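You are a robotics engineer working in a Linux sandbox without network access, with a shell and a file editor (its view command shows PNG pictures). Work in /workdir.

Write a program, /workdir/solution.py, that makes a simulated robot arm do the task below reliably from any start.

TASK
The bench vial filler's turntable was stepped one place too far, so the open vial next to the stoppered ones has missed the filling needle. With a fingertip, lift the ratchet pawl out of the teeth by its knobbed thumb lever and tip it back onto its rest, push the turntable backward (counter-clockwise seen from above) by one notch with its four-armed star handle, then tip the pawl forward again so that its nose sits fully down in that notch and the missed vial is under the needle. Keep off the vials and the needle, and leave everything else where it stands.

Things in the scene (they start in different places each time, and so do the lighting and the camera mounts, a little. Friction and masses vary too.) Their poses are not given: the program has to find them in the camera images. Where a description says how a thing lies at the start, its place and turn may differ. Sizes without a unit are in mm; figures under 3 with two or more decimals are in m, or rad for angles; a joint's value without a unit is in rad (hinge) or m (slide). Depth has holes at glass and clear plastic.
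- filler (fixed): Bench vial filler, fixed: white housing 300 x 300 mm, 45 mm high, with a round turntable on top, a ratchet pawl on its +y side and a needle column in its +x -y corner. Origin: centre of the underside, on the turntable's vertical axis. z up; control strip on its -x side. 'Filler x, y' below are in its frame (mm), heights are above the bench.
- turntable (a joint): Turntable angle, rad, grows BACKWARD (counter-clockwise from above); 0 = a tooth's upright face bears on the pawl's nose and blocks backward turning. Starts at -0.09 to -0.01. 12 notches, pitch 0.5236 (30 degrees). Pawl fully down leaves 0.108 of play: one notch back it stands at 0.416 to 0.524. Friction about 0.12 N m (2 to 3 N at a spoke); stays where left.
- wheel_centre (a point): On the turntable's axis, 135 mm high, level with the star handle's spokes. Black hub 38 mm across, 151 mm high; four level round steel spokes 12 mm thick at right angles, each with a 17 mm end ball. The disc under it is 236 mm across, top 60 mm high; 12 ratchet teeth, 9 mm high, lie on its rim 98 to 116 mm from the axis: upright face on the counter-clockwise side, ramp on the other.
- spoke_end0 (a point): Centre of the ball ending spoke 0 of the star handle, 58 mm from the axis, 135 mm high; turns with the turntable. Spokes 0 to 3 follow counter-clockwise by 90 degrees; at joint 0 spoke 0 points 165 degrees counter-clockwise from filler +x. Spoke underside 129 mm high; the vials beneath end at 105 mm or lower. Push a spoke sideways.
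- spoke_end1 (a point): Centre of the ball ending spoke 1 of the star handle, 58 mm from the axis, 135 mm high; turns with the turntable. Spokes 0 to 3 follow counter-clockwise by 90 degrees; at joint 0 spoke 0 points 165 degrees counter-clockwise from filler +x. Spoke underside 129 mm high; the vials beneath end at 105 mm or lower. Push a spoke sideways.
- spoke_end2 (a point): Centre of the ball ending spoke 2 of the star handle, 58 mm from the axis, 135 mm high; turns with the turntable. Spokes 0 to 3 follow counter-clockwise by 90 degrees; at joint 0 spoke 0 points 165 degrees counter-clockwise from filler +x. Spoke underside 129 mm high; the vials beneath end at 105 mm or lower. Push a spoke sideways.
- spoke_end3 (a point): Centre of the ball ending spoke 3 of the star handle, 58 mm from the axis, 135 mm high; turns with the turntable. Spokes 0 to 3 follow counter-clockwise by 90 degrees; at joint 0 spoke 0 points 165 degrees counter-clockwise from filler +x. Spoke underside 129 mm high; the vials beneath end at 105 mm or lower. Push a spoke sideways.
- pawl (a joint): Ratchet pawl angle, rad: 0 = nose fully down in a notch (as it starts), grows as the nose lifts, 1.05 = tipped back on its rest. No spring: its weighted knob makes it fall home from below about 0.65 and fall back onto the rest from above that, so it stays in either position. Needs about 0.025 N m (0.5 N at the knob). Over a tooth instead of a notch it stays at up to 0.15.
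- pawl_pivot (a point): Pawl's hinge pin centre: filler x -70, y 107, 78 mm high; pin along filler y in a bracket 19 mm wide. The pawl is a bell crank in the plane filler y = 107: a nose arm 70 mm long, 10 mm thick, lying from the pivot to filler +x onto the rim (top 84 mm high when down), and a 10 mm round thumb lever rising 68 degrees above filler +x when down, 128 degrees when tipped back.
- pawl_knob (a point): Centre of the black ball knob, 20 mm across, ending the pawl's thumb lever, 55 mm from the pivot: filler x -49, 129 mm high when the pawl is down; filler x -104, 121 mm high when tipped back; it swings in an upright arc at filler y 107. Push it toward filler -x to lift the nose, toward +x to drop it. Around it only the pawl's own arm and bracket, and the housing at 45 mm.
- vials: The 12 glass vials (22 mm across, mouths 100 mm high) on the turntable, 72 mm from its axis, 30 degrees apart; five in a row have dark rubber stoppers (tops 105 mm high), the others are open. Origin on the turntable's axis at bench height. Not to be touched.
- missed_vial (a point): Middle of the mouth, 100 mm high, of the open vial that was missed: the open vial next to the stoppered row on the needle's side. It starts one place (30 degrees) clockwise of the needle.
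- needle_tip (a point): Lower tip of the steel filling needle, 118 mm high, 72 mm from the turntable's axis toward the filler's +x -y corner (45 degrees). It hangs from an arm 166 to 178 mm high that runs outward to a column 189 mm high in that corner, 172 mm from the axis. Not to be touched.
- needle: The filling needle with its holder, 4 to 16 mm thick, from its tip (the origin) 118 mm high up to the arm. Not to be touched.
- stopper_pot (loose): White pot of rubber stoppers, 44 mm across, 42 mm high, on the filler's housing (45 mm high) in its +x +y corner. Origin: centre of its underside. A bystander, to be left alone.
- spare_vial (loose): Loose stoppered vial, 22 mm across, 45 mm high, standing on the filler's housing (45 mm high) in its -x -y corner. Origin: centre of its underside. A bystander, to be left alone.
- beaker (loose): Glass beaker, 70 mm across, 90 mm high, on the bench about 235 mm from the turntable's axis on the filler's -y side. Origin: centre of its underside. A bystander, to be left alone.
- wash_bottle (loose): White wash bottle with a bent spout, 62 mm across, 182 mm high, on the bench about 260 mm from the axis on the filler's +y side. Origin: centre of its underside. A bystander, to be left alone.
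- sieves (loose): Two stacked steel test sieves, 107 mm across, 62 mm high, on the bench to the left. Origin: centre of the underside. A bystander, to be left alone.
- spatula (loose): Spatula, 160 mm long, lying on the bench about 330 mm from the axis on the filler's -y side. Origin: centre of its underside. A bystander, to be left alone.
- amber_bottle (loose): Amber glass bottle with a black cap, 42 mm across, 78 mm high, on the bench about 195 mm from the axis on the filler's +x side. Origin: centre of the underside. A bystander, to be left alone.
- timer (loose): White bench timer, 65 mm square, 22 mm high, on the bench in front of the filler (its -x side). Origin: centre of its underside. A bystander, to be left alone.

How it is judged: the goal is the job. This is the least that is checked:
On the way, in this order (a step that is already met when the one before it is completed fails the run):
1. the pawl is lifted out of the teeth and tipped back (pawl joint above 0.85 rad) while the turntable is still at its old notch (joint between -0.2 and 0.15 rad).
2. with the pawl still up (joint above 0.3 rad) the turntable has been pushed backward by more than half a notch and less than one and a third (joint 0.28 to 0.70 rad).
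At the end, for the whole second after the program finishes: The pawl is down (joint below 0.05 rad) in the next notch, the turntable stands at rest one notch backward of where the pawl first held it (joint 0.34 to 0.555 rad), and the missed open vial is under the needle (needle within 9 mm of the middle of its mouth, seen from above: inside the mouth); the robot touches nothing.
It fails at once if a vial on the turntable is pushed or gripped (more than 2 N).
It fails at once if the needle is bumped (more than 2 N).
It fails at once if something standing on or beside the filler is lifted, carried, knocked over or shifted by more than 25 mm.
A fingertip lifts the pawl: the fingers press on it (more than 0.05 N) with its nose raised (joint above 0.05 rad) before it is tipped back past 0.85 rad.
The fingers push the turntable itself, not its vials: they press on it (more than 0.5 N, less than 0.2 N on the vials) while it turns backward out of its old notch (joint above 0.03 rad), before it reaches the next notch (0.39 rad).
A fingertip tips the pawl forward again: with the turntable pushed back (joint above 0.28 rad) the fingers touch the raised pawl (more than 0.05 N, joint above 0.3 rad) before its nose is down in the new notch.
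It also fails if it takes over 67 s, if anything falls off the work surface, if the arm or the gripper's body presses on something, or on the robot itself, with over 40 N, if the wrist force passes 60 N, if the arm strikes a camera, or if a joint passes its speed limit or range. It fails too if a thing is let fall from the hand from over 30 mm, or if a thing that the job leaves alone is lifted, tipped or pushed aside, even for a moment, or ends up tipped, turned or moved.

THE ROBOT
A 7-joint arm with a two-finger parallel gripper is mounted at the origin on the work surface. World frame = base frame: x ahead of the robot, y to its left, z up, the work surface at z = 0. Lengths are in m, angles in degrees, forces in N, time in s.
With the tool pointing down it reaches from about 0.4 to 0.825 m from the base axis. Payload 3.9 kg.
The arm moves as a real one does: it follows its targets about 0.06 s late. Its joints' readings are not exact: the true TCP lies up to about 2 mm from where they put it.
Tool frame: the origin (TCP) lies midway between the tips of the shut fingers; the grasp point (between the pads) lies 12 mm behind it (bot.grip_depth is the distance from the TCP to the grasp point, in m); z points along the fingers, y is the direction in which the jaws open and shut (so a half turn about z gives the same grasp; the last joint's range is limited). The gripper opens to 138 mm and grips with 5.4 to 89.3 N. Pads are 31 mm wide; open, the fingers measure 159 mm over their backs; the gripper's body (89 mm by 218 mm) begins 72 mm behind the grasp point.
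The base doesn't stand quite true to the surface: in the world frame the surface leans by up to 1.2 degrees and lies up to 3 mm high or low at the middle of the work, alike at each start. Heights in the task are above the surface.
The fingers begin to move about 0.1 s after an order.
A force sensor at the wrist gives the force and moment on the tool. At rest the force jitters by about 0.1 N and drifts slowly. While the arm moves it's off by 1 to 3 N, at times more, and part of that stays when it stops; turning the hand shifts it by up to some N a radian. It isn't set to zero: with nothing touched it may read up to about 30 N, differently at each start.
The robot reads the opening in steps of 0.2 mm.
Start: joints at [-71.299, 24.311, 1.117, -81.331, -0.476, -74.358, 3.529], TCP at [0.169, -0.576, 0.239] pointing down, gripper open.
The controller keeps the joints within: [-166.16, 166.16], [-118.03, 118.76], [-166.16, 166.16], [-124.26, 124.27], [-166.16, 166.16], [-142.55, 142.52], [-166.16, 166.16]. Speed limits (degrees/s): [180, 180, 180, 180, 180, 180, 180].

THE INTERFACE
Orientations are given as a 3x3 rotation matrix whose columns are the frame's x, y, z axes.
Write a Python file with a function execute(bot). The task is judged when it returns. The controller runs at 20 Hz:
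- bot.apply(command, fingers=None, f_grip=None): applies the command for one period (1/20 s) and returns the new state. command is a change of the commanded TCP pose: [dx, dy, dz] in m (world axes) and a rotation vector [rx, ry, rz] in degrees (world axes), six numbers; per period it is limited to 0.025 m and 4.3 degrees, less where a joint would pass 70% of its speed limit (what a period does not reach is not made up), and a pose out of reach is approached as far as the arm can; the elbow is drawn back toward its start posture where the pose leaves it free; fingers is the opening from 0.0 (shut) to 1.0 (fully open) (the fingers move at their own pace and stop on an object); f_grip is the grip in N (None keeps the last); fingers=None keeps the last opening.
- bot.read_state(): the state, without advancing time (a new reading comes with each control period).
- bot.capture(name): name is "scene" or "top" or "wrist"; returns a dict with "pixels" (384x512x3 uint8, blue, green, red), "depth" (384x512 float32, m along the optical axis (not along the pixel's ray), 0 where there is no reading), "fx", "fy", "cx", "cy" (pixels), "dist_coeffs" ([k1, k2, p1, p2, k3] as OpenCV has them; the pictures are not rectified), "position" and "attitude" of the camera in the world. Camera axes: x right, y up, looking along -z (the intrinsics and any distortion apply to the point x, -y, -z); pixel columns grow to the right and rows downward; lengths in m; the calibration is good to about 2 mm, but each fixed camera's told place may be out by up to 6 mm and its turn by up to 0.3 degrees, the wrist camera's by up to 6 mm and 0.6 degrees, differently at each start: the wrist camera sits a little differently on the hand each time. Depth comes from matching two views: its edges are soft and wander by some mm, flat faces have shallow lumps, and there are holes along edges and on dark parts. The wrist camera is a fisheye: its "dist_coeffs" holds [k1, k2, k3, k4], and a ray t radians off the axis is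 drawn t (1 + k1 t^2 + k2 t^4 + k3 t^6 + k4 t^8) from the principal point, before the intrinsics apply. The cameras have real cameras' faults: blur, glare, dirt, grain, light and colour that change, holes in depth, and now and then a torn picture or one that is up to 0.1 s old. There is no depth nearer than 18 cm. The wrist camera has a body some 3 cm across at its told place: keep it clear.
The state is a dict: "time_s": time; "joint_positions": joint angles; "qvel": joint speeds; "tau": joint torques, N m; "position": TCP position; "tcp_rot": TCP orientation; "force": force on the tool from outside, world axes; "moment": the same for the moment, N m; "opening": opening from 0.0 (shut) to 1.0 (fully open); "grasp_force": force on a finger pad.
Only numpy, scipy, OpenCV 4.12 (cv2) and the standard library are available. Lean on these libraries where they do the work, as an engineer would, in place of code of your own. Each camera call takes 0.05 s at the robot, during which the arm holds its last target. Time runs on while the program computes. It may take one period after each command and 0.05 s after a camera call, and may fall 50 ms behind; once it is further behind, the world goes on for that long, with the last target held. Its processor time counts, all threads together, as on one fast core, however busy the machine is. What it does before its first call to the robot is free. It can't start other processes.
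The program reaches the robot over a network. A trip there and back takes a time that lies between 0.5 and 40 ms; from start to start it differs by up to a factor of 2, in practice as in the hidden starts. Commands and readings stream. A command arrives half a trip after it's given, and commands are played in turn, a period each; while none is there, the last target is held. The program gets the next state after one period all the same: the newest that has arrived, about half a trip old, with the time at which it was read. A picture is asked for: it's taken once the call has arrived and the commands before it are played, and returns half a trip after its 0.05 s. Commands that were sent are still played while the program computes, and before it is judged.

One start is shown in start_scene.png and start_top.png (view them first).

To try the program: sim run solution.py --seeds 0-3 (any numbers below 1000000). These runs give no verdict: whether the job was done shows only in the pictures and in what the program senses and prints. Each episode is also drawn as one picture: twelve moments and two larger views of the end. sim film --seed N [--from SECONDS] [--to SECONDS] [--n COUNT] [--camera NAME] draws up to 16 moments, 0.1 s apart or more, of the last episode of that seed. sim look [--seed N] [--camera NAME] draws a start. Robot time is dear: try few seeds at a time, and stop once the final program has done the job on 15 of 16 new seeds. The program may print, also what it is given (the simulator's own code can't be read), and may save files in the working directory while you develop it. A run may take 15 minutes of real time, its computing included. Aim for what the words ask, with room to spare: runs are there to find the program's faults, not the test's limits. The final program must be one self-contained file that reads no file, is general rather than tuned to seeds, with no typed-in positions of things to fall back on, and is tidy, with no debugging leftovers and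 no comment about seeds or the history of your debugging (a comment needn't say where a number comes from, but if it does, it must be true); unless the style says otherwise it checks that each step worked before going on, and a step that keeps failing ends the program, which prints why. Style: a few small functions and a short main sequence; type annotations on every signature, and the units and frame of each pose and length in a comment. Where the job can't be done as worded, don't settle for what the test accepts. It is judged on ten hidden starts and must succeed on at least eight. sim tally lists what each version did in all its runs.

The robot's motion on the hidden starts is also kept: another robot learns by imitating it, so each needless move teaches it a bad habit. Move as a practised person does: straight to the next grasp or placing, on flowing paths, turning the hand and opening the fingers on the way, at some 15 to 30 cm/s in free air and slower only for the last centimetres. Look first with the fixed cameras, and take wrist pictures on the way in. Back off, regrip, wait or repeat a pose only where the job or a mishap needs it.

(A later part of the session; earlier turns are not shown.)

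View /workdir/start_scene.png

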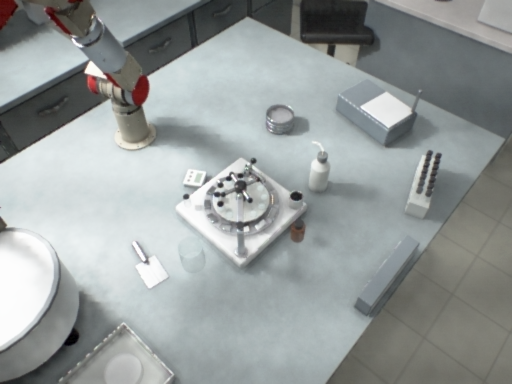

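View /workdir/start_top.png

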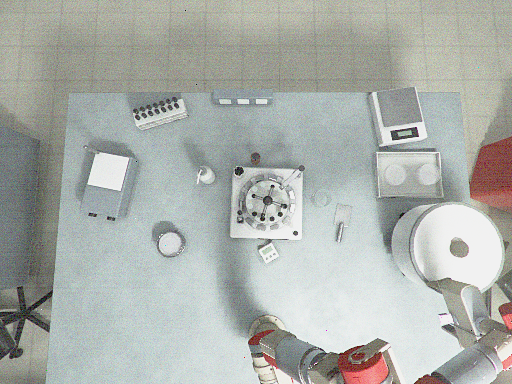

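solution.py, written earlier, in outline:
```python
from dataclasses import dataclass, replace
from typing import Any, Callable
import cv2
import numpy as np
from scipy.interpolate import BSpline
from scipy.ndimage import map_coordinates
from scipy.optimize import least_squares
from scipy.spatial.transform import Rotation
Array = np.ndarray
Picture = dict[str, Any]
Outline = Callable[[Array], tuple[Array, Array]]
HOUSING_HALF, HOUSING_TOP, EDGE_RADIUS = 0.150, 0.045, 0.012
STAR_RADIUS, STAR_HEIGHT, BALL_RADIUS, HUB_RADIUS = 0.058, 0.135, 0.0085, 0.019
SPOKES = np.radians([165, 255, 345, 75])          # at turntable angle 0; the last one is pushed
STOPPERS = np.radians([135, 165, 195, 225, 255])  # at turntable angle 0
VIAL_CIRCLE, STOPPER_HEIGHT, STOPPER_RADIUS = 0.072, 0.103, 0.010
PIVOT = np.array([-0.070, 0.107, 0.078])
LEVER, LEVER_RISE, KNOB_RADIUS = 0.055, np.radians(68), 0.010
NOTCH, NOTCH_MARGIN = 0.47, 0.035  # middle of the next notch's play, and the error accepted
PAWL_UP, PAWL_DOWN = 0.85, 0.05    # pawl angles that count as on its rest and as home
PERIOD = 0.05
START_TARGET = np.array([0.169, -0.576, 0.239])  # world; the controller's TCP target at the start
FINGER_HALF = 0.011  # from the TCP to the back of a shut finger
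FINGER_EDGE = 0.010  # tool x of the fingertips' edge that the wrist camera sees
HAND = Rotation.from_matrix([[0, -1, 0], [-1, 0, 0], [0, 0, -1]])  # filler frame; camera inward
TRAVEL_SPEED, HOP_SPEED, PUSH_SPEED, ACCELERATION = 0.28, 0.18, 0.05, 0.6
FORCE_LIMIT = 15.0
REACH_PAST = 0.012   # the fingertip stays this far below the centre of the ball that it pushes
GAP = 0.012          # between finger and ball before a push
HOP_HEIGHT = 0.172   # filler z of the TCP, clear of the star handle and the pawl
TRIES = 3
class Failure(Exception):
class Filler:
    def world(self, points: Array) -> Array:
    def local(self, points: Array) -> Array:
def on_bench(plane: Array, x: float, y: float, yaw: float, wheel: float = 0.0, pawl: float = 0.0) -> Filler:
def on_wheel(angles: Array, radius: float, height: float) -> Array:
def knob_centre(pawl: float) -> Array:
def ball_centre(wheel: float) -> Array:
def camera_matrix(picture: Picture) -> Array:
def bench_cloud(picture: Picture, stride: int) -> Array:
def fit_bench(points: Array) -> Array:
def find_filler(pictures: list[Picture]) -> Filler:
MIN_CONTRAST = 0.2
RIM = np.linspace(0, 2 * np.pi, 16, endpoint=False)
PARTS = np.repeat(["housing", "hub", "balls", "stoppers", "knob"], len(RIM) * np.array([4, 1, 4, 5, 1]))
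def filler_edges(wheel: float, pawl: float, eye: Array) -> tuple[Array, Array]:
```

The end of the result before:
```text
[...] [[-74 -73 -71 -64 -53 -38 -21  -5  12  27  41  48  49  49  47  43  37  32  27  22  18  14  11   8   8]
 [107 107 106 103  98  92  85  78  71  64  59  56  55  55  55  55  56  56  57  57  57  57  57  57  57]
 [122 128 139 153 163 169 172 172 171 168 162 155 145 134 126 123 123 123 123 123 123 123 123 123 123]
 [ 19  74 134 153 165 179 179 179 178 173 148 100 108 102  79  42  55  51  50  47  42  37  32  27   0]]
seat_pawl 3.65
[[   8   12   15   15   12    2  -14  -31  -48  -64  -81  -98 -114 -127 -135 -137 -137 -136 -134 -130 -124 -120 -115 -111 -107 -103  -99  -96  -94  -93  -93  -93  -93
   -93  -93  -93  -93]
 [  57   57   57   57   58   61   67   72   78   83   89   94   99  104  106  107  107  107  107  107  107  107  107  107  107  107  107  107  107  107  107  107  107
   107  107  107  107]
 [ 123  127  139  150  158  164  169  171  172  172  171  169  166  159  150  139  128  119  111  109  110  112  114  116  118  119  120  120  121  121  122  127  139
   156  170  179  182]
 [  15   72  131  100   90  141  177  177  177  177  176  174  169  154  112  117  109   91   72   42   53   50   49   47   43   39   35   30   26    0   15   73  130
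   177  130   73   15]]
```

```bash
cd /workdir; cat solution.py devtail.py > dev.py; sim run dev.py --seeds 0-2
```

```text
seed 0: ran (10.52 s)
  peaks (forces smoothed over 0.04 s; joint_speed as a share of its limit): {'wrist_N': 9.89, 'joint_speed': 0.31}
  printed:
    t=3.66 n=1 o=[592.2 -25.2   0.2] yaw=-26.6 w=0.021 q=0.046 tcp=[-17.4 113.2 190.1] cmd=[-17.5 108.3 181.7] gap=-39.7
      rough [587.5 -22.5   0.1] -27.6 err [-1.9  1.4  0. ]
    t=5.63 n=1 o=[591.4 -25.3   0.5] yaw=-26.7 w=0.022 q=1.102 tcp=[-74.6 106.7 120.2] cmd=[-73.2 107.4 120.6] gap=-96.9
    t=8.10 n=1 o=[591.4 -25.1   0.2] yaw=-26.2 w=0.518 q=1.076 tcp=[  7.1  56.1 122.6] cmd=[  8.2  56.6 123.3] gap=13.3
    Stopped: the wrist camera does not show the filler and the fingertips clearly
    data/r_452942.pkl J7max 133.0
seed 1: ran (16.08 s, 0.1 s of it while the program computed)
  peaks (forces smoothed over 0.04 s; joint_speed as a share of its limit): {'wrist_N': 7.67, 'joint_speed': 0.2}
  printed:
    t=3.95 n=1 o=[644.9  85.3  -1.5] yaw=21.2 w=-0.030 q=0.007 tcp=[-13.  122.1 189.3] cmd=[-15.2 114.7 181.6] gap=-38.2
      rough [642.5  92.5  -1.8] 21.1 err [-0.7 -4.5  0. ]
    t=6.02 n=1 o=[645.   85.   -1.3] yaw=21.4 w=-0.037 q=0.418 tcp=[-74.8 107.9 120.4] cmd=[-73.3 107.6 120.8] gap=-100.4
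    t=6.18 n=1 o=[645.1  85.2  -1.3] yaw=21.3 w=-0.034 q=1.047 tcp=[-74.7 107.6 120.4] cmd=[-73.6 107.4 120.7] gap=-100.1
    t=8.75 n=1 o=[644.2  84.9  -1.4] yaw=21.3 w=0.533 q=1.024 tcp=[  7.2  56.  122.9] cmd=[  8.4  56.7 123.1] gap=14.2
    t=8.92 n=1 o=[644.2  84.8  -1.4] yaw=21.3 w=0.533 q=1.020 tcp=[  7.3  55.9 122.9] cmd=[  8.4  56.7 123.1] gap=14.3
    t=10.73 n=1 o=[644.8  85.1  -1.3] yaw=21.5 w=0.518 q=1.048 tcp=[-33.2  57.4 121.4] cmd=[-31.9  56.9 122.9] gap=-27.0
    t=10.90 n=1 o=[644.9  85.1  -1.3] yaw=21.2 w=0.523 q=1.054 tcp=[-32.9  57.5 122.1] cmd=[-32.2  56.7 122.9] gap=-26.4
    t=11.32 n=1 o=[644.9  85.1  -1.3] yaw=21.2 w=0.503 q=1.035 tcp=[-31.3  57.8 122.3] cmd=[-29.3  57.4 122.9] gap=-26.0
    t=14.72 n=1 o=[645.6  85.8  -1.3] yaw=21.0 w=0.499 q=0.035 tcp=[-94.  107.4 175.9] cmd=[-94.4 106.3 182. ] gap=-88.9
    Done: turntable 0.499 rad, pawl 0.035 rad
    data/r_435530.pkl J7max 97.0
seed 2: ran (15.63 s, 0.05 s of it while the program computed)
  peaks (forces smoothed over 0.04 s; joint_speed as a share of its limit): {'wrist_N': 10.21, 'joint_speed': 0.29}
  printed:
    t=3.81 n=1 o=[596.6  11.4   1.2] yaw=-17.4 w=-0.005 q=-0.000 tcp=[-15.  113.1 191.9] cmd=[-15.2 108.5 183.5] gap=-38.7
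      rough [597.5  12.5   2.8] -18.2 err [-2.2  0.8  0. ]
    t=5.88 n=1 o=[596.6  10.3   0.9] yaw=-17.4 w=-0.007 q=1.058 tcp=[-74.7 108.1 120.9] cmd=[-74.1 107.9 121.3] gap=-98.6
    t=8.39 n=1 o=[597.   10.7   1.1] yaw=-17.6 w=0.537 q=1.067 tcp=[  6.   55.5 122.2] cmd=[  7.1  56.2 122.9] gap=13.3
    t=8.56 n=1 o=[597.   10.8   1.1] yaw=-17.5 w=0.538 q=1.063 tcp=[  6.2  55.3 122.2] cmd=[  7.2  56.1 122.8] gap=13.5
    t=10.38 n=1 o=[597.1  10.7   1. ] yaw=-17.2 w=0.521 q=1.041 tcp=[-33.3  56.2 121.4] cmd=[-31.4  57.  123.1] gap=-26.9
    t=10.54 n=1 o=[596.9  10.5   1.1] yaw=-17.3 w=0.522 q=1.022 tcp=[-32.4  57.2 122.2] cmd=[-31.3  57.2 123. ] gap=-26.0
    t=10.96 n=1 o=[597.1  10.8   1. ] yaw=-17.3 w=0.464 q=1.017 tcp=[-29.   57.4 122.6] cmd=[-28.4  57.6 123.1] gap=-25.8
    t=14.32 n=1 o=[596.8  10.7   1. ] yaw=-17.4 w=0.458 q=0.020 tcp=[-93.2 107.3 179.4] cmd=[-92.9 107.1 182. ] gap=-90.4
    Done: turntable 0.458 rad, pawl 0.020 rad
    data/r_446983.pkl J7max 128.0
seed 0 drawn, picture: /workdir/pics/film_8_0.png
seed 1 drawn, picture: /workdir/pics/film_8_1.png
seed 2 drawn, picture: /workdir/pics/film_8_2.png
3 run
```

```bash
cd /workdir; cat > v8.py <<'E'
import solution as S
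from solution import *
import pickle,sys
np.set_printoptions(precision=1,suppress=True,linewidth=170)
S.MIN_CONTRAST=-1
def draw(w,F,k=4):
    im=cv2.resize(w['pixels'],None,fx=k,fy=k,interpolation=cv2.INTER_CUBIC)
    p,dn=filler_edges(F.wheel,F.pawl,F.local(w['position'])); px,n=project(w,F.world(p),F.turn.apply(dn)); sc=contrast(brightness(w),px,n)
    print(round(F.wheel,3),round(F.pawl,3),{p: round(float(sc[PARTS == p].mean()), 2) for p in dict.fromkeys(PARTS.tolist())})
    for u in px: cv2.circle(im,tuple(np.round((u+.5)*k-.5).astype(int)),1,(0,0,255),-1)
    return im[65*k:245*k,170*k:335*k]
ims=[]
for a in sys.argv[1:]:
    n,ii=a.split(':'); d=pickle.load(open(f'data/r_{n}.pkl','rb')); G=find_filler([d['pics'][0][1],d['pics'][1][1]])
    for i in ii.split(','):
        w=d['pics'][int(i)][1]; ims.append(draw(w,measure_filler(w,G)))
while len(ims)%3: ims.append(ims[0]*0)
cv2.imwrite('a.png',np.vstack([np.hstack(ims[i:i+3]) for i in range(0,len(ims),3)]))
E
python3 v8.py 452942:3,4,5,6 435530:4,6
cat > v9.py <<'E'
from solution import *
import pickle,sys
np.set_printoptions(precision=1,suppress=True,linewidth=170)
d=pickle.load(open(f'data/r_{sys.argv[1]}.pkl','rb')); l=d['looks'][1]; F=Filler(l[1],Rotation.from_rotvec(l[2])); f0=d['log'][0][1]['force']
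for c,s in d['log']:
    if float(sys.argv[2])<s['time_s']<float(sys.argv[3]): print(round(s['time_s'],2),F.local(c)*1e3,F.local(s['position'])*1e3,F.turn.inv().apply(s['force']-f0))
E
python3 v9.py 446983 3.3 9
```

View /workdir/a.png

```text
0.021 0.046 {'housing': 0.24, 'hub': 0.64, 'balls': 0.42, 'stoppers': 0.6, 'knob': 0.54}
0.022 0.436 {'housing': 0.26, 'hub': 0.72, 'balls': 0.36, 'stoppers': 0.74, 'knob': 0.24}
0.517 0.422 {'housing': 0.29, 'hub': 0.46, 'balls': 0.22, 'stoppers': 0.68, 'knob': 0.27}
0.517 0.415 {'housing': 0.27, 'hub': 0.45, 'balls': 0.2, 'stoppers': 0.67, 'knob': 0.26}
-0.036 0.42 {'housing': 0.59, 'hub': 0.56, 'balls': 0.41, 'stoppers': 0.85, 'knob': 0.29}
0.532 1.026 {'housing': 0.62, 'hub': 0.71, 'balls': 0.28, 'stoppers': 0.82, 'knob': 0.61}
3.34 [-29.6  60.7 231. ] [-38.7  45.4 241.6] [ 0.7 -1.   1.1]
3.39 [-26.2  72.9 225.3] [-35.1  58.1 236.9] [-0.2 -1.1  1. ]
3.44 [-23.2  83.7 219.3] [-31.5  70.7 231.5] [-0.5 -0.6  1.3]
3.49 [-20.7  92.6 213.1] [-27.6  83.3 225.4] [-0.8 -0.7  0.3]
3.54 [-18.7  99.6 206.7] [-24.4  94.8 219.2] [1.2 0.9 1.1]
3.59 [-17.2 104.5 200.3] [-23.2 103.6 212.8] [-0.7  0.1  0.8]
3.64 [-16.3 107.7 194.1] [-21.6 109.7 205.8] [-0.2  0.5  0.9]
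3.69 [-15.8 109.2 188.3] [-20.  112.3 198.9] [-1.  -0.5 -0.5]
3.74 [-15.6 109.5 183.9] [-17.1 113.6 193.5] [-0.2 -0.8 -1.1]
3.86 [-16.  109.  179.5] [-14.3 112.1 187.1] [-0.4 -1.   0.6]
3.91 [-16.3 108.6 173.6] [-13.9 110.7 184.9] [-0.4 -0.7  3.1]
3.96 [-16.6 108.3 166.3] [-13.7 109.6 178.9] [ 0.2 -0.7  1.4]
4.01 [-16.7 108.1 158.6] [-14.2 108.4 170.7] [ 0.4 -0.2 -0.2]
4.06 [-16.8 108.  151.4] [-14.9 107.6 162.4] [ 0.4 -0.9 -0.8]
4.11 [-16.8 108.  144.8] [-15.4 107.2 154.6] [-0.6 -1.  -0.3]
4.16 [-16.9 108.  138.8] [-15.5 107.2 147.6] [-1.1 -1.   0.1]
4.21 [-17.1 108.  133.4] [-15.7 107.3 141.1] [-0.4 -0.6  0. ]
4.26 [-17.6 108.  128.5] [-16.2 107.5 135.2] [ 0.5 -0.8 -0.2]
4.31 [-18.3 108.  124.1] [-16.8 107.6 129.9] [ 0.1 -0.9 -0.2]
4.36 [-19.4 108.  120.4] [-17.5 107.8 125.2] [-0.4 -1.2 -0.4]
4.41 [-21.1 108.  118. ] [-18.5 108.  121.1] [-0.1 -0.9 -0.4]
4.46 [-22.9 108.  117.3] [-20.3 108.  118.1] [-0.1 -0.6 -0.7]
4.51 [-25.6 108.  117.4] [-22.6 107.8 116.4] [-0.9 -0.9  0.8]
4.56 [-28.4 108.  117.6] [-24.8 108.  114.4] [ 1.1 -0.3  0. ]
4.61 [-31.  108.  117.9] [-28.5 107.6 112.5] [ 0.  -1.4 -0.9]
4.66 [-33.5 108.  118.2] [-30.8 107.6 112.9] [ 1.1 -0.8  0.5]
4.71 [-36.  108.  118.6] [-33.1 107.6 114. ] [ 0.8 -1.3  1.4]
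4.76 [-38.4 108.  119. ] [-35.4 107.6 115.2] [ 1.1 -1.1  1.1]
4.81 [-40.9 108.  119.4] [-38.1 107.7 116.2] [ 0.7 -0.6  0.3]
4.86 [-43.3 108.  119.8] [-40.7 107.7 117. ] [ 0.8 -1.1  0.2]
4.91 [-45.7 108.  120.1] [-43.3 107.8 117.8] [ 0.3 -1.4  0.1]
4.96 [-48.1 108.  120.3] [-45.8 107.8 118.5] [-0.1 -1.4 -0.2]
5.01 [-50.4 108.  120.5] [-48.2 107.9 119. ] [ 0.3 -1.4 -0.4]
5.06 [-52.6 108.  120.7] [-50.5 108.  119.4] [-0.  -1.1 -0.2]
5.11 [-54.8 108.  120.8] [-52.8 108.1 119.8] [ 0.3 -1.4 -0.5]
5.16 [-56.9 108.  120.9] [-55.  108.2 120.1] [-0.3 -1.2  0. ]
5.21 [-58.9 108.  121. ] [-57.1 108.3 120.3] [-0.  -1.2 -0.2]
5.26 [-60.8 108.  121.1] [-59.1 108.3 120.4] [ 0.1 -0.7  0. ]
5.31 [-62.7 108.  121.1] [-61.  108.3 120.6] [-0.3 -0.5 -0.4]
5.36 [-64.5 108.  121.2] [-62.9 108.2 120.7] [-0.2 -0.8 -0.1]
5.41 [-66.1 108.  121.2] [-64.6 108.2 120.7] [-0.5 -0.5  0.1]
5.46 [-67.8 108.  121.2] [-66.3 108.1 120.8] [-0.2 -0.8 -0.1]
5.51 [-69.3 108.  121.3] [-67.9 108.1 120.8] [-0.7 -1.1  0.1]
5.56 [-70.7 107.9 121.3] [-69.5 108.1 120.8] [-0.6 -0.7  0.3]
5.61 [-72.1 107.9 121.3] [-70.9 108.1 120.9] [-0.2 -0.8  0.1]
5.66 [-73.4 107.9 121.3] [-72.3 108.  120.9] [-0.2 -0.8 -0. ]
5.71 [-74.1 107.9 121.3] [-73.6 108.  120.9] [ 0.1 -0.9  0.2]
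5.76 [-74.1 107.9 121.3] [-74.6 108.  120.9] [-0.4 -0.9  0.2]
5.81 [-74.1 107.9 121.3] [-74.9 108.1 120.9] [-0.5 -0.8  0.4]
5.92 [-74.1 107.9 122.2] [-74.7 107.8 121. ] [-0.5 -1.1  0.5]
5.97 [-74.1 107.9 124.2] [-74.8 107.7 120.9] [-0.1 -0.8 -0.2]
6.03 [-73.8 107.8 127.9] [-75.7 107.2 121.5] [ 0.6 -0.2 -0.3]
6.08 [-73.2 107.6 132.9] [-77.8 105.7 123.2] [-0.9 -1.1 -1.2]
6.12 [-71.7 106.9 139.3] [-79.6 104.  127.5] [-0.8 -0.9 -1.4]
6.17 [-69.  105.8 146.5] [-78.1 104.  134. ] [-1.3 -1.3 -0.6]
6.22 [-65.2 104.1 152.8] [-74.4 105.1 141.9] [-0.9 -0.3  0.3]
6.28 [-60.2 102.  158.2] [-69.9 105.1 149.2] [-0.6 -1.   0.7]
6.33 [-54.1  99.3 162.8] [-64.7 103.8 155.2] [-0.7 -0.2  0.2]
6.38 [-46.8  96.2 166.5] [-58.8 101.5 161.1] [-0.8  0.1 -1.4]
6.42 [-39.   92.8 169.1] [-52.4  98.3 167.9] [-0.6 -0.8  1.8]
6.47 [-30.9  89.4 170.8] [-45.3  94.4 172.1] [-0.5 -0.4  1.7]
6.53 [-22.8  85.9 171.7] [-37.5  90.8 173.9] [ 0.2 -1.3 -0. ]
6.58 [-14.7  82.4 172. ] [-29.5  87.3 175.2] [ 0.1 -1.  -0.3]
6.62 [ -6.5  78.9 171.9] [-21.4  84.1 175.9] [-0.3 -1.5  0.4]
6.67 [  1.6  75.4 171.6] [-13.4  80.8 175.8] [-0.4 -1.  -0.4]
6.72 [  9.7  71.9 170.9] [ -5.5  77.5 175.5] [-0.1 -0.  -0.2]
6.78 [ 17.6  68.5 169.7] [  2.5  74.3 174.9] [-0.2 -0.2 -0. ]
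6.83 [ 25.3  65.2 168. ] [ 10.6  70.9 173.9] [ 0.3 -0.5  0.7]
6.88 [ 32.6  62.1 165.5] [ 18.6  67.6 172.4] [ 0.1 -1.1  1.5]
6.92 [ 38.6  59.5 162.3] [ 26.6  64.4 170.2] [ 0.2 -0.8  1.7]
6.97 [ 42.8  57.7 158.6] [ 34.4  61.7 166.9] [-0.3 -1.6  0.8]
7.03 [ 45.4  56.6 154.5] [ 40.7  58.7 162.6] [0.7 0.2 1.3]
7.08 [ 46.7  56.  150. ] [ 43.9  54.7 157.8] [-0.2 -0.9  0.3]
7.12 [ 46.9  55.9 144.7] [ 47.1  51.2 152.8] [ 0.1 -0.7 -0.4]
7.17 [ 46.7  55.9 139. ] [ 50.7  48.4 148.9] [ 0.8 -2.8 -0.5]
7.22 [ 46.2  55.9 134. ] [ 53.2  49.  145.1] [ 2.3 -1.6  1. ]
7.28 [ 45.5  55.9 129.5] [ 52.1  50.8 139.2] [ 1.  -2.5  1.3]
7.33 [ 44.2  55.9 125.7] [ 49.1  54.2 132.9] [-1.5  0.8 -0.9]
7.38 [ 42.5  55.9 123.5] [ 46.4  56.8 128. ] [-0.2 -0.6 -0.5]
7.42 [ 40.5  55.9 123. ] [ 43.1  59.3 124.7] [ 0.  -1.8 -0.8]
7.47 [ 37.7  56.  123. ] [ 39.6  62.2 122.3] [-0.5 -0.3  0.9]
7.53 [ 35.   56.2 123. ] [ 36.5  62.7 119.3] [-0.3  0.9  2.1]
7.58 [ 32.4  56.4 123. ] [ 36.2  62.  118.6] [ 5.6  2.9 -0.2]
7.62 [ 29.9  56.7 123. ] [ 35.2  62.5 118.9] [ 8.2  3.7 -3.6]
7.67 [ 27.5  57.  123. ] [ 32.5  63.2 118.9] [ 7.1  3.2 -1. ]
7.72 [ 25.1  57.3 123. ] [ 29.1  63.8 119. ] [ 4.4  3.3 -0.7]
7.78 [ 22.7  57.4 123. ] [ 25.7  63.2 119. ] [2.4 2.7 0. ]
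7.83 [ 20.4  57.4 123. ] [ 22.8  61.8 118.9] [1.7 0.9 0.3]
7.88 [ 18.3  57.4 123. ] [ 20.6  61.1 119. ] [ 2.6  1.3 -0.8]
7.92 [ 16.3  57.3 123. ] [ 18.5  60.6 119.4] [ 3.1  2.  -1.6]
7.97 [ 14.4  57.2 123. ] [ 16.2  59.9 119.9] [ 2.6  1.6 -1.1]
8.03 [ 12.6  57.1 123. ] [ 14.   58.9 120.4] [ 2.1  1.1 -0.7]
8.07 [ 11.  57. 123.] [ 12.2  57.9 120.9] [ 1.4  0.8 -0.4]
8.12 [  9.6  56.9 123. ] [ 10.7  57.2 121.4] [ 2.2  1.  -0.8]
8.18 [  8.2  56.8 123. ] [  9.4  56.9 121.7] [ 2.4  0.5 -1.6]
8.22 [  7.5  56.7 123. ] [  8.2  56.6 121.9] [ 2.2  0.4 -1.9]
8.28 [  7.5  56.7 123. ] [  7.   56.3 122.1] [ 1.2  0.1 -1.4]
8.32 [  7.5  56.7 123. ] [  6.4  56.1 122.3] [ 0.2 -0.  -0.5]
8.44 [  7.5  56.7 123. ] [  6.4  55.9 122.4] [ 0.6 -0.3 -0.2]
8.49 [  7.5  56.7 123. ] [  6.4  55.9 122.4] [ 0.6 -0.3 -0.5]
8.61 [  7.5  56.7 123. ] [  6.5  56.1 122.4] [ 0.5 -0.5 -0.4]
8.66 [  7.5  56.7 123. ] [  6.5  56.1 122.4] [ 0.2 -0.5 -0.3]
8.71 [  8.2  56.7 123.3] [  6.5  56.1 122.4] [ 0.4 -0.5 -0.4]
8.76 [ 10.   56.7 124.6] [  6.4  56.1 122.4] [ 0.2 -0.3 -0.4]
8.81 [ 12.2  56.7 127.7] [  6.3  55.9 122.7] [ 0.6 -0.9 -2.7]
8.86 [ 13.9  56.7 132.6] [  6.9  56.  125.2] [-1.1 -0.6 -1.8]
8.91 [ 15.1  56.7 139.2] [  8.7  55.6 130.1] [-0.9 -0.9  0.6]
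8.96 [ 15.5  56.7 147.1] [ 11.3  55.6 134.9] [-0.7 -1.2 -1.2]
```

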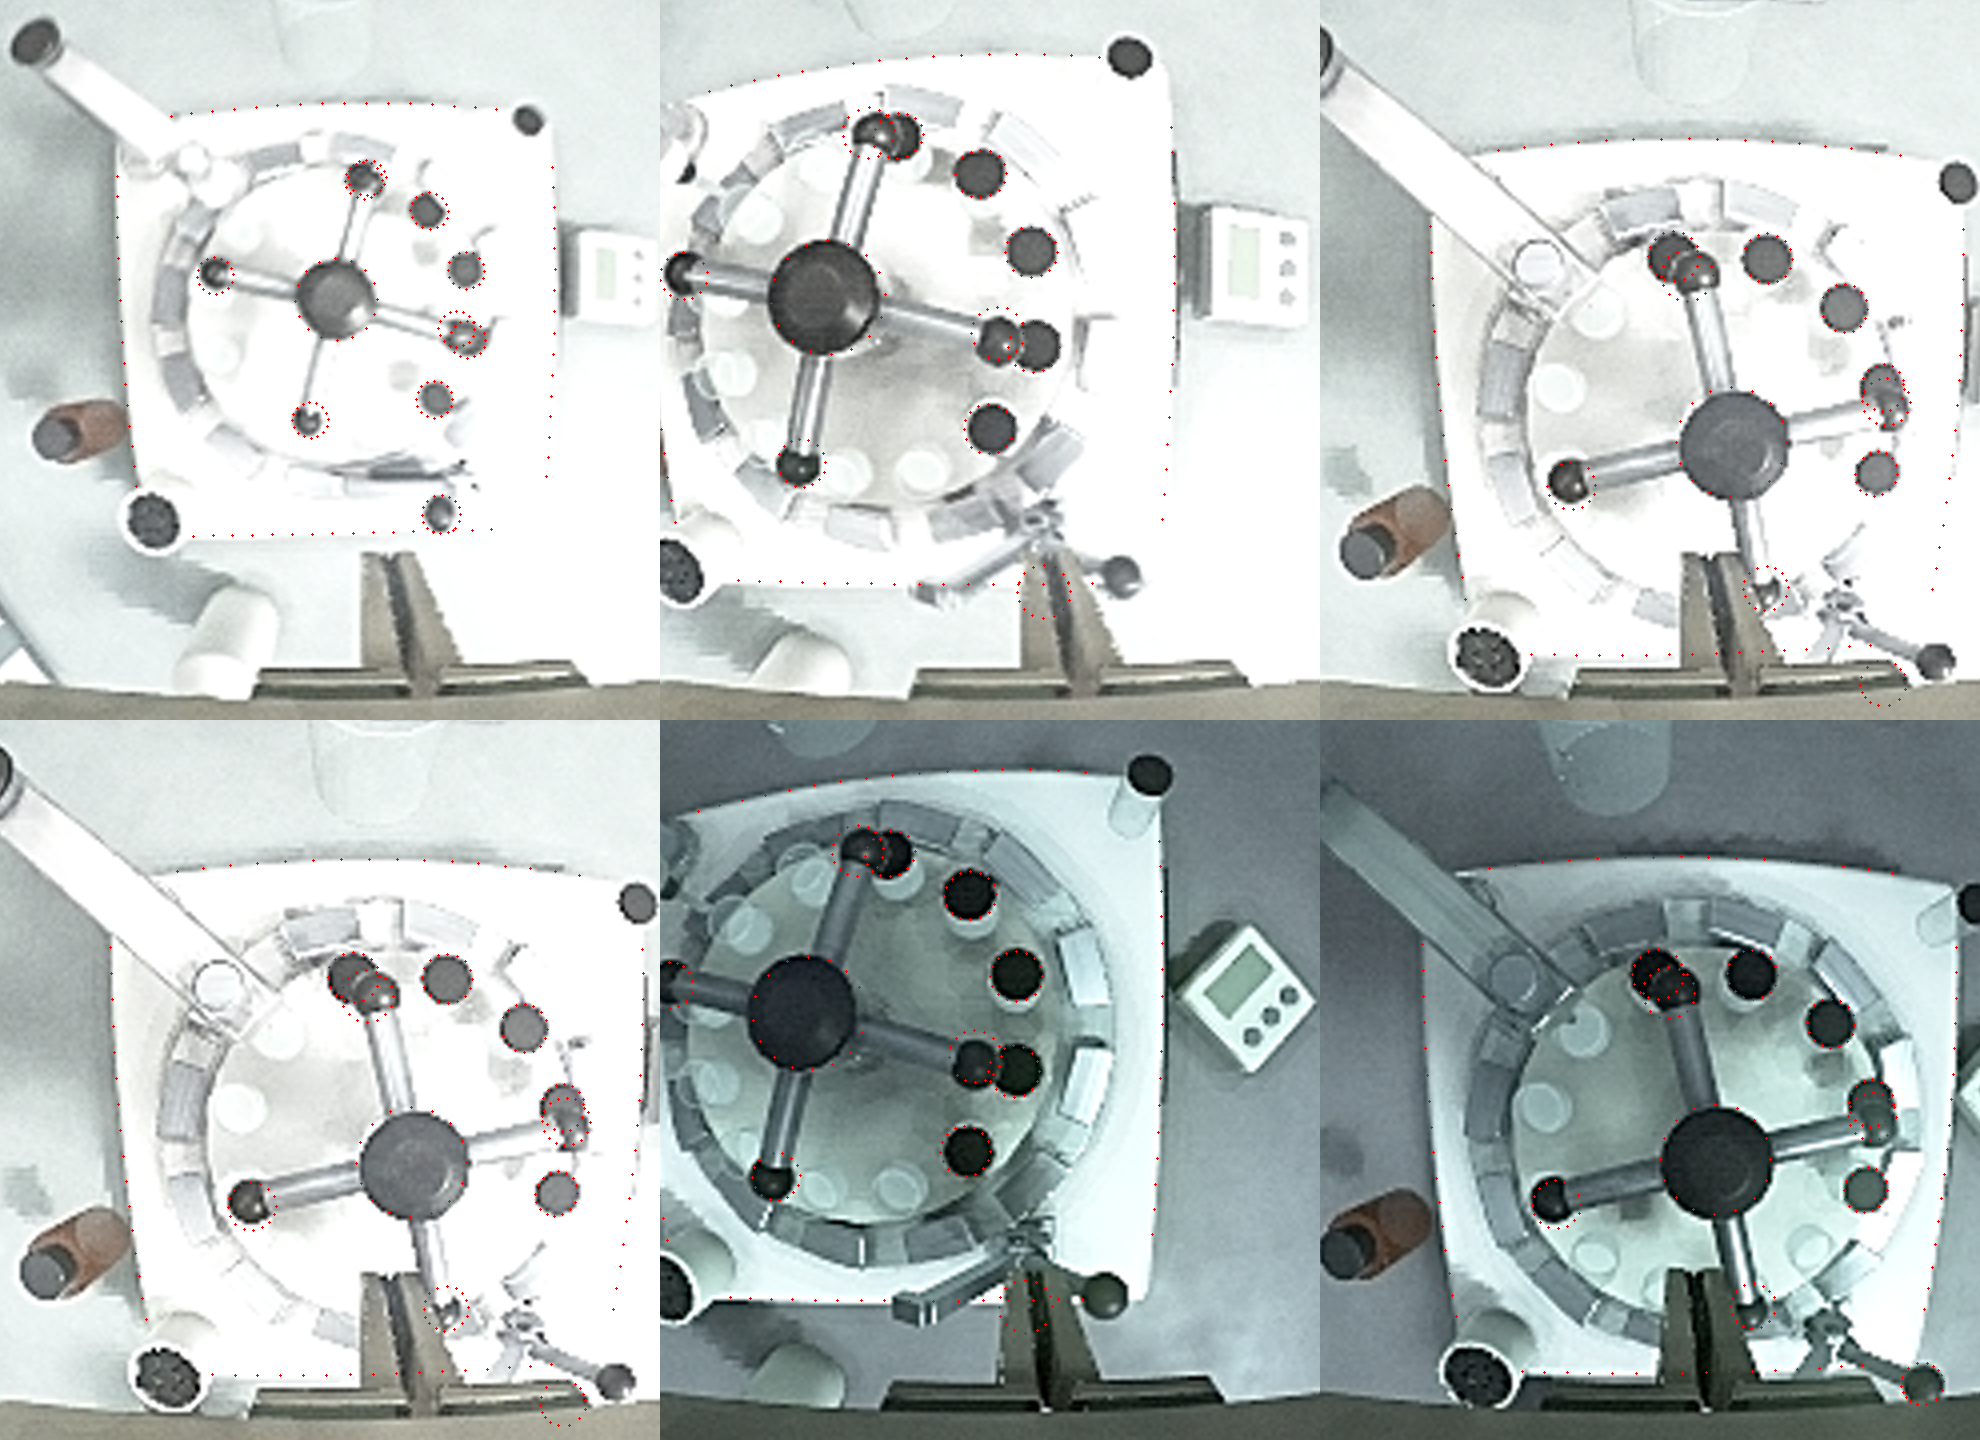

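```bash
cd /workdir; cat > exp.py <<'E'

MIN_CONTRAST=0.05
def touch(robot,f,w):
    ball=ball_centre(w); p=ball+[.0085+.011+.014,.002,-.012]
    here=f.local(robot.target); up=[np.r_[here[:2],.175]] if here[2]<.16 else []
    robot.glide(f.world(np.array(up+[np.r_[p[:2],.172],p])),[.1]*(len(up)+2),robot.turn)
    for _ in range(3): robot.settle()
    f0=robot.bot.read_state()['force']; d=f.turn.apply([-.0005,0,0])
    for i in range(60):
        s=robot.step(robot.target+d,robot.turn); F=f.turn.inv().apply(s['force']-f0)[0]
        if F>6.5 and i>22: break
    print('stop force',round(F,1),f.local(s['position'])*1e3)
    for i in range(4): robot.step(robot.target-3*d,robot.turn)
    for _ in range(3): robot.settle()
    robot.look(f); robot.look(f)
    robot.glide(f.world(np.array([f.local(robot.target)+[.005,0,.02],np.r_[f.local(robot.target)[:2],.18],[-.016,.107,.182]])),[.1]*3,robot.turn)
    for _ in range(3): robot.settle()
    return robot.look(f)
def _execute(bot):
    rough = find_filler([bot.capture("top"), bot.capture("scene")])
    robot = Robot(bot, rough.origin[2]); f=approach(robot,rough)
    for _ in range(3): robot.settle()
    f=robot.look(f)
    print('to stop 0'); f=touch(robot,f,f.wheel)
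    lift_pawl(robot,replace(f,pawl=0)); f=replace(robot.look(f),pawl=1.05)
    push(robot,f,ball_centre(np.linspace(f.wheel,.43,3)),BALL_RADIUS); f=replace(robot.look(f),pawl=1.05)
    seat_pawl(robot,f); robot.settle(); f=robot.look(f)
    print('to stop .524'); touch(robot,f,f.wheel)
E
cat solution.py devtail.py exp.py > dev2.py; mkdir -p data/old; cp data/r_* data/old/; sim run dev2.py --seeds 0-1
```

```text
seed 0: ran (25.95 s, 0.11 s of it while the program computed)
  peaks (forces smoothed over 0.04 s; joint_speed as a share of its limit): {'wrist_N': 8.93, 'joint_speed': 0.31}
  printed:
    t=3.71 n=1 o=[592.2 -25.    0.3] yaw=-26.7 w=0.018 q=0.044 tcp=[-20.5 110.7 197.8] cmd=[-17.7 108.1 181.7] gap=-43.0
      rough [587.5 -22.5   0.1] -27.6 err [-1.9  1.6  0. ]
    t=4.08 n=1 o=[592.  -25.4   0.2] yaw=-26.5 w=0.020 q=0.035 tcp=[-16.4 108.3 182.7] cmd=[-17.1 108.6 181.7] gap=-38.7
    to stop 0
    stop force 6.8 [ 32.9  58.9 122.8]
    t=8.00 n=1 o=[591.4 -24.9   0.1] yaw=-26.2 w=0.055 q=-0.003 tcp=[ 34.   57.5 124.6] cmd=[ 36.9  58.  123.1] gap=13.6
    t=8.07 n=1 o=[591.4 -25.    0. ] yaw=-26.3 w=0.054 q=0.001 tcp=[ 33.9  57.5 124.7] cmd=[ 36.8  58.1 123.2] gap=13.4
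    t=9.83 n=1 o=[592.  -25.5   0.2] yaw=-26.4 w=0.044 q=0.028 tcp=[-15.8 105.9 182.1] cmd=[-15.9 106.9 182.1] gap=-36.8
    t=12.00 n=1 o=[591.6 -25.3   0.5] yaw=-26.4 w=0.029 q=1.085 tcp=[-74.8 106.4 120.2] cmd=[-73.3 107.1 120.6] gap=-96.7
    t=14.42 n=1 o=[591.4 -25.5   0.2] yaw=-26.3 w=0.490 q=1.075 tcp=[  8.8  57.5 122.5] cmd=[ 10.1  57.4 123.3] gap=13.4
    t=18.23 n=1 o=[592.8 -25.2   0.6] yaw=-26.4 w=0.480 q=0.042 tcp=[-95.1 106.2 180. ] cmd=[-94.4 106.  181.5] gap=-91.0
    to stop .524
    stop force 7.5 [  2.4  58.7 122.8]
    t=22.95 n=1 o=[591.5 -25.2   0.2] yaw=-26.2 w=0.574 q=0.447 tcp=[  3.7  58.6 124.7] cmd=[  6.7  59.2 123.4] gap=13.0
    t=23.02 n=1 o=[591.6 -25.3   0.2] yaw=-26.2 w=0.575 q=0.448 tcp=[  3.6  58.6 124.6] cmd=[  6.7  59.2 123.5] gap=13.0
    t=24.58 n=1 o=[592.4 -25.4   0.2] yaw=-26.4 w=0.569 q=0.027 tcp=[-17.  108.7 184.1] cmd=[-15.8 107.3 182.5] gap=-8.0
    data/r_452942.pkl J7max 134.0
seed 1: ran (26.17 s, 0.05 s of it while the program computed)
  peaks (forces smoothed over 0.04 s; joint_speed as a share of its limit): {'wrist_N': 8.27, 'joint_speed': 0.2}
  printed:
    t=3.90 n=1 o=[644.9  85.5  -1.6] yaw=21.2 w=-0.028 q=0.007 tcp=[-13.2 122.  189.3] cmd=[-15.3 114.6 181.6] gap=-38.2
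      rough [642.5  92.5  -1.8] 21.1 err [-0.7 -4.4  0. ]
    t=4.27 n=1 o=[644.6  85.8  -1.5] yaw=21.1 w=-0.029 q=0.010 tcp=[-16.3 106.5 182.8] cmd=[-15.2 114.2 181.5] gap=-41.4
    to stop 0
    stop force 7.2 [ 34.2  59.4 122.7]
    t=8.33 n=1 o=[644.2  84.7  -1.5] yaw=21.0 w=0.046 q=-0.020 tcp=[ 35.3  57.3 124.2] cmd=[ 38.2  58.5 123. ] gap=14.4
    t=8.40 n=1 o=[644.1  84.9  -1.5] yaw=21.0 w=0.045 q=-0.025 tcp=[ 35.6  57.1 123.9] cmd=[ 38.2  58.2 123. ] gap=14.6
    t=10.17 n=1 o=[645.   85.4  -1.5] yaw=21.2 w=0.034 q=0.010 tcp=[-16.8 107.6 182.1] cmd=[-16.1 107.5 182. ] gap=-38.4
    t=12.33 n=1 o=[645.1  85.1  -1.3] yaw=21.3 w=0.017 q=1.041 tcp=[-75.1 107.7 120.5] cmd=[-73.5 107.4 120.8] gap=-97.7
    t=14.75 n=1 o=[644.4  84.8  -1.4] yaw=21.1 w=0.486 q=1.045 tcp=[  9.8  58.4 123.1] cmd=[ 10.3  57.2 123.2] gap=14.2
    t=18.57 n=1 o=[645.8  85.8  -1.3] yaw=20.9 w=0.480 q=0.033 tcp=[-95.3 106.9 180.4] cmd=[-95.  106.3 181.8] gap=-91.3
    to stop .524
    stop force 7.0 [  3.   58.8 122.7]
    t=23.18 n=1 o=[644.6  84.9  -1.4] yaw=20.9 w=0.571 q=0.336 tcp=[  4.7  60.  124.2] cmd=[  7.9  59.2 123.1] gap=13.9
    t=23.24 n=1 o=[644.7  84.9  -1.4] yaw=21.1 w=0.567 q=0.323 tcp=[  5.2  59.7 123.6] cmd=[  8.   59.1 123.1] gap=14.2
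    t=24.81 n=1 o=[645.2  85.5  -1.5] yaw=21.1 w=0.560 q=0.017 tcp=[-15.1 110.  182.1] cmd=[-15.  107.2 182.2] gap=-6.6
    data/r_435530.pkl J7max 97.0
seed 0 drawn, picture: /workdir/pics/film_10_0.png
seed 1 drawn, picture: /workdir/pics/film_10_1.png
2 run
```

```bash
cd /workdir; cat > v10.py <<'E'
import solution as S
from solution import *
import pickle,sys
np.set_printoptions(precision=3,suppress=True,linewidth=190)
S.MIN_CONTRAST=-1
def blob(w,F,c,r,flat):
    # centre of one dark blob, on the level plane through c, free radius
    eye=F.local(w['position']); fa=np.array([0,0,1.]) if flat else (eye-c)/np.linalg.norm(eye-c)
    lv=on_wheel(np.linspace(0,2*np.pi,32,endpoint=False),1,0); o=lv-np.outer(lv@fa,fa); o/=np.linalg.norm(o,axis=1,keepdims=True)
    f=lambda v:project(w,F.world(c+np.r_[v[:2],0]+(r+v[2])*o),F.turn.apply(o)); im=brightness(w)
    v=fit_outline(im,f,np.zeros(3),np.array([.02,.02,.001]),best_shift(im,*f(np.zeros(3)),2)); return c+np.r_[v[:2],0],r+v[2]
for n in sys.argv[1:]:
    d=pickle.load(open(f'data/r_{n}.pkl','rb')); G=find_filler([d['pics'][0][1],d['pics'][1][1]])
    for _,w,s in d['pics'][3:]:
        F=measure_filler(w,G); out=[]
        for A,R,H,r,fl in((SPOKES,.058,.135,.008,0),(STOPPERS,.072,.103,.01,1),(np.array([-np.pi/4-F.wheel]),.172,.187,.013,1)):
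            c=np.array([blob(w,F,on_wheel(a+F.wheel,R,H),r,fl)[0] for a in A]); z=(c[:,0]+1j*c[:,1])*np.exp(-1j*(A+F.wheel))
            out+=[np.angle(z)+(F.wheel if R<.1 else 0),(abs(z)*1e3).round().astype(int)]
        print(round(F.wheel,3),*out, (blob(w,F,np.array([0,0,.135]),.019,0)[0][:2]*1e3).round(1))
E
python3 v10.py 452942 435530
```

```text
0.018 [-0.027  0.026 -0.003 -0.007] [63 60 58 59] [0.034 0.022 0.029 0.037 0.037] [72 70 72 71 71] [0.019] [170] [-0.1  0.4]
0.021 [-0.028  0.023  0.    -0.004] [63 59 58 60] [0.033 0.026 0.027 0.031 0.031] [73 71 72 71 71] [0.015] [171] [-0.4  0.2]
0.051 [-0.003 -0.004  0.015  0.072] [60 59 58 60] [0.061 0.077 0.058 0.059 0.063] [72 71 71 71 71] [0.01] [172] [-2.2  1.6]
0.051 [-0.002 -0.003  0.018  0.068] [60 59 58 60] [0.06  0.077 0.059 0.06  0.065] [72 71 71 71 71] [0.011] [172] [-2.2  1.6]
0.046 [0.003 0.05  0.019 0.022] [63 59 58 59] [0.057 0.052 0.053 0.056 0.053] [73 71 72 71 71] [0.013] [172] [-0.4  0.2]
0.032 [-0.012 -0.001  0.009  0.006] [59 59 56 60] [0.045 0.042 0.039 0.04  0.041] [73 73 72 72 72] [0.01] [170] [ 1.6 -0.2]
0.488 [0.582 0.436 0.459 0.49 ] [57 58 59 61] [0.493 0.497 0.491 0.491 0.481] [72 72 71 71 70] [0.005] [172] [-1.4  1.7]
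0.484 [0.433 0.375 0.462 0.466] [59 57 58 60] [0.499 0.49  0.489 0.486 0.533] [73 72 72 71 71] [0.009] [171] [ 1.5 -0.2]
0.579 [0.669 0.602 0.545 0.606] [58 63 58 64] [0.586 0.588 0.583 0.585 0.571] [72 72 72 71 70] [0.011] [171] [-1.4  1.6]
0.577 [0.67  0.527 0.542 0.607] [58 58 58 64] [0.582 0.587 0.58  0.584 0.569] [72 72 72 72 70] [0.008] [171] [-1.3  1.5]
0.57 [0.524 0.611 0.547 0.54 ] [62 60 58 59] [0.58  0.575 0.58  0.586 0.58 ] [73 72 71 71 72] [0.011] [172] [-0.7  0.1]
-0.028 [-0.088 -0.043 -0.059 -0.059] [63 58 59 59] [-0.016 -0.014 -0.015 -0.012 -0.012] [72 70 72 71 72] [0.002] [173] [ 0.2 -0.6]
-0.029 [-0.07  -0.047 -0.053 -0.061] [63 59 59 59] [-0.016 -0.023 -0.015 -0.011 -0.019] [72 70 73 72 71] [0.006] [173] [ 0.3 -0.2]
0.045 [-0.015 -0.     0.018  0.015] [61 58 59 55] [0.05  0.084 0.053 0.055 0.051] [72 72 72 72 71] [0.007] [173] [-1.7  1.8]
0.045 [-0.009 -0.004  0.015  0.008] [60 59 59 55] [0.048 0.086 0.052 0.056 0.053] [72 71 72 72 71] [0.006] [173] [-1.7  1.6]
0.034 [-0.008  0.021  0.007  0.004] [63 59 59 60] [0.049 0.043 0.046 0.051 0.046] [73 70 73 72 72] [0.001] [173] [ 0.1 -0.2]
0.014 [-0.031 -0.008 -0.006 -0.016] [59 59 57 60] [0.024 0.027 0.025 0.025 0.021] [73 73 72 72 72] [-0.002] [173] [ 2.7 -0.4]
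0.485 [0.562 0.521 0.451 0.465] [58 63 59 61] [0.488 0.485 0.492 0.493 0.482] [72 72 72 72 71] [0.005] [173] [-0.7  1.6]
0.48 [0.434 0.45  0.455 0.453] [59 60 57 60] [0.499 0.49  0.49  0.489 0.527] [73 73 72 72 72] [0.006] [172] [ 1.8 -0.1]
0.57 [0.638 0.579 0.542 0.528] [59 62 59 53] [0.572 0.569 0.575 0.579 0.563] [72 72 72 72 70] [0.007] [173] [-0.7  1.8]
0.567 [0.631 0.581 0.539 0.528] [59 63 59 53] [0.571 0.559 0.573 0.578 0.571] [72 72 72 72 71] [0.004] [173] [-0.7  1.6]
0.559 [0.511 0.573 0.528 0.533] [63 59 59 60] [0.575 0.568 0.567 0.576 0.563] [73 72 72 72 72] [0.002] [173] [-0.3 -0.3]
```

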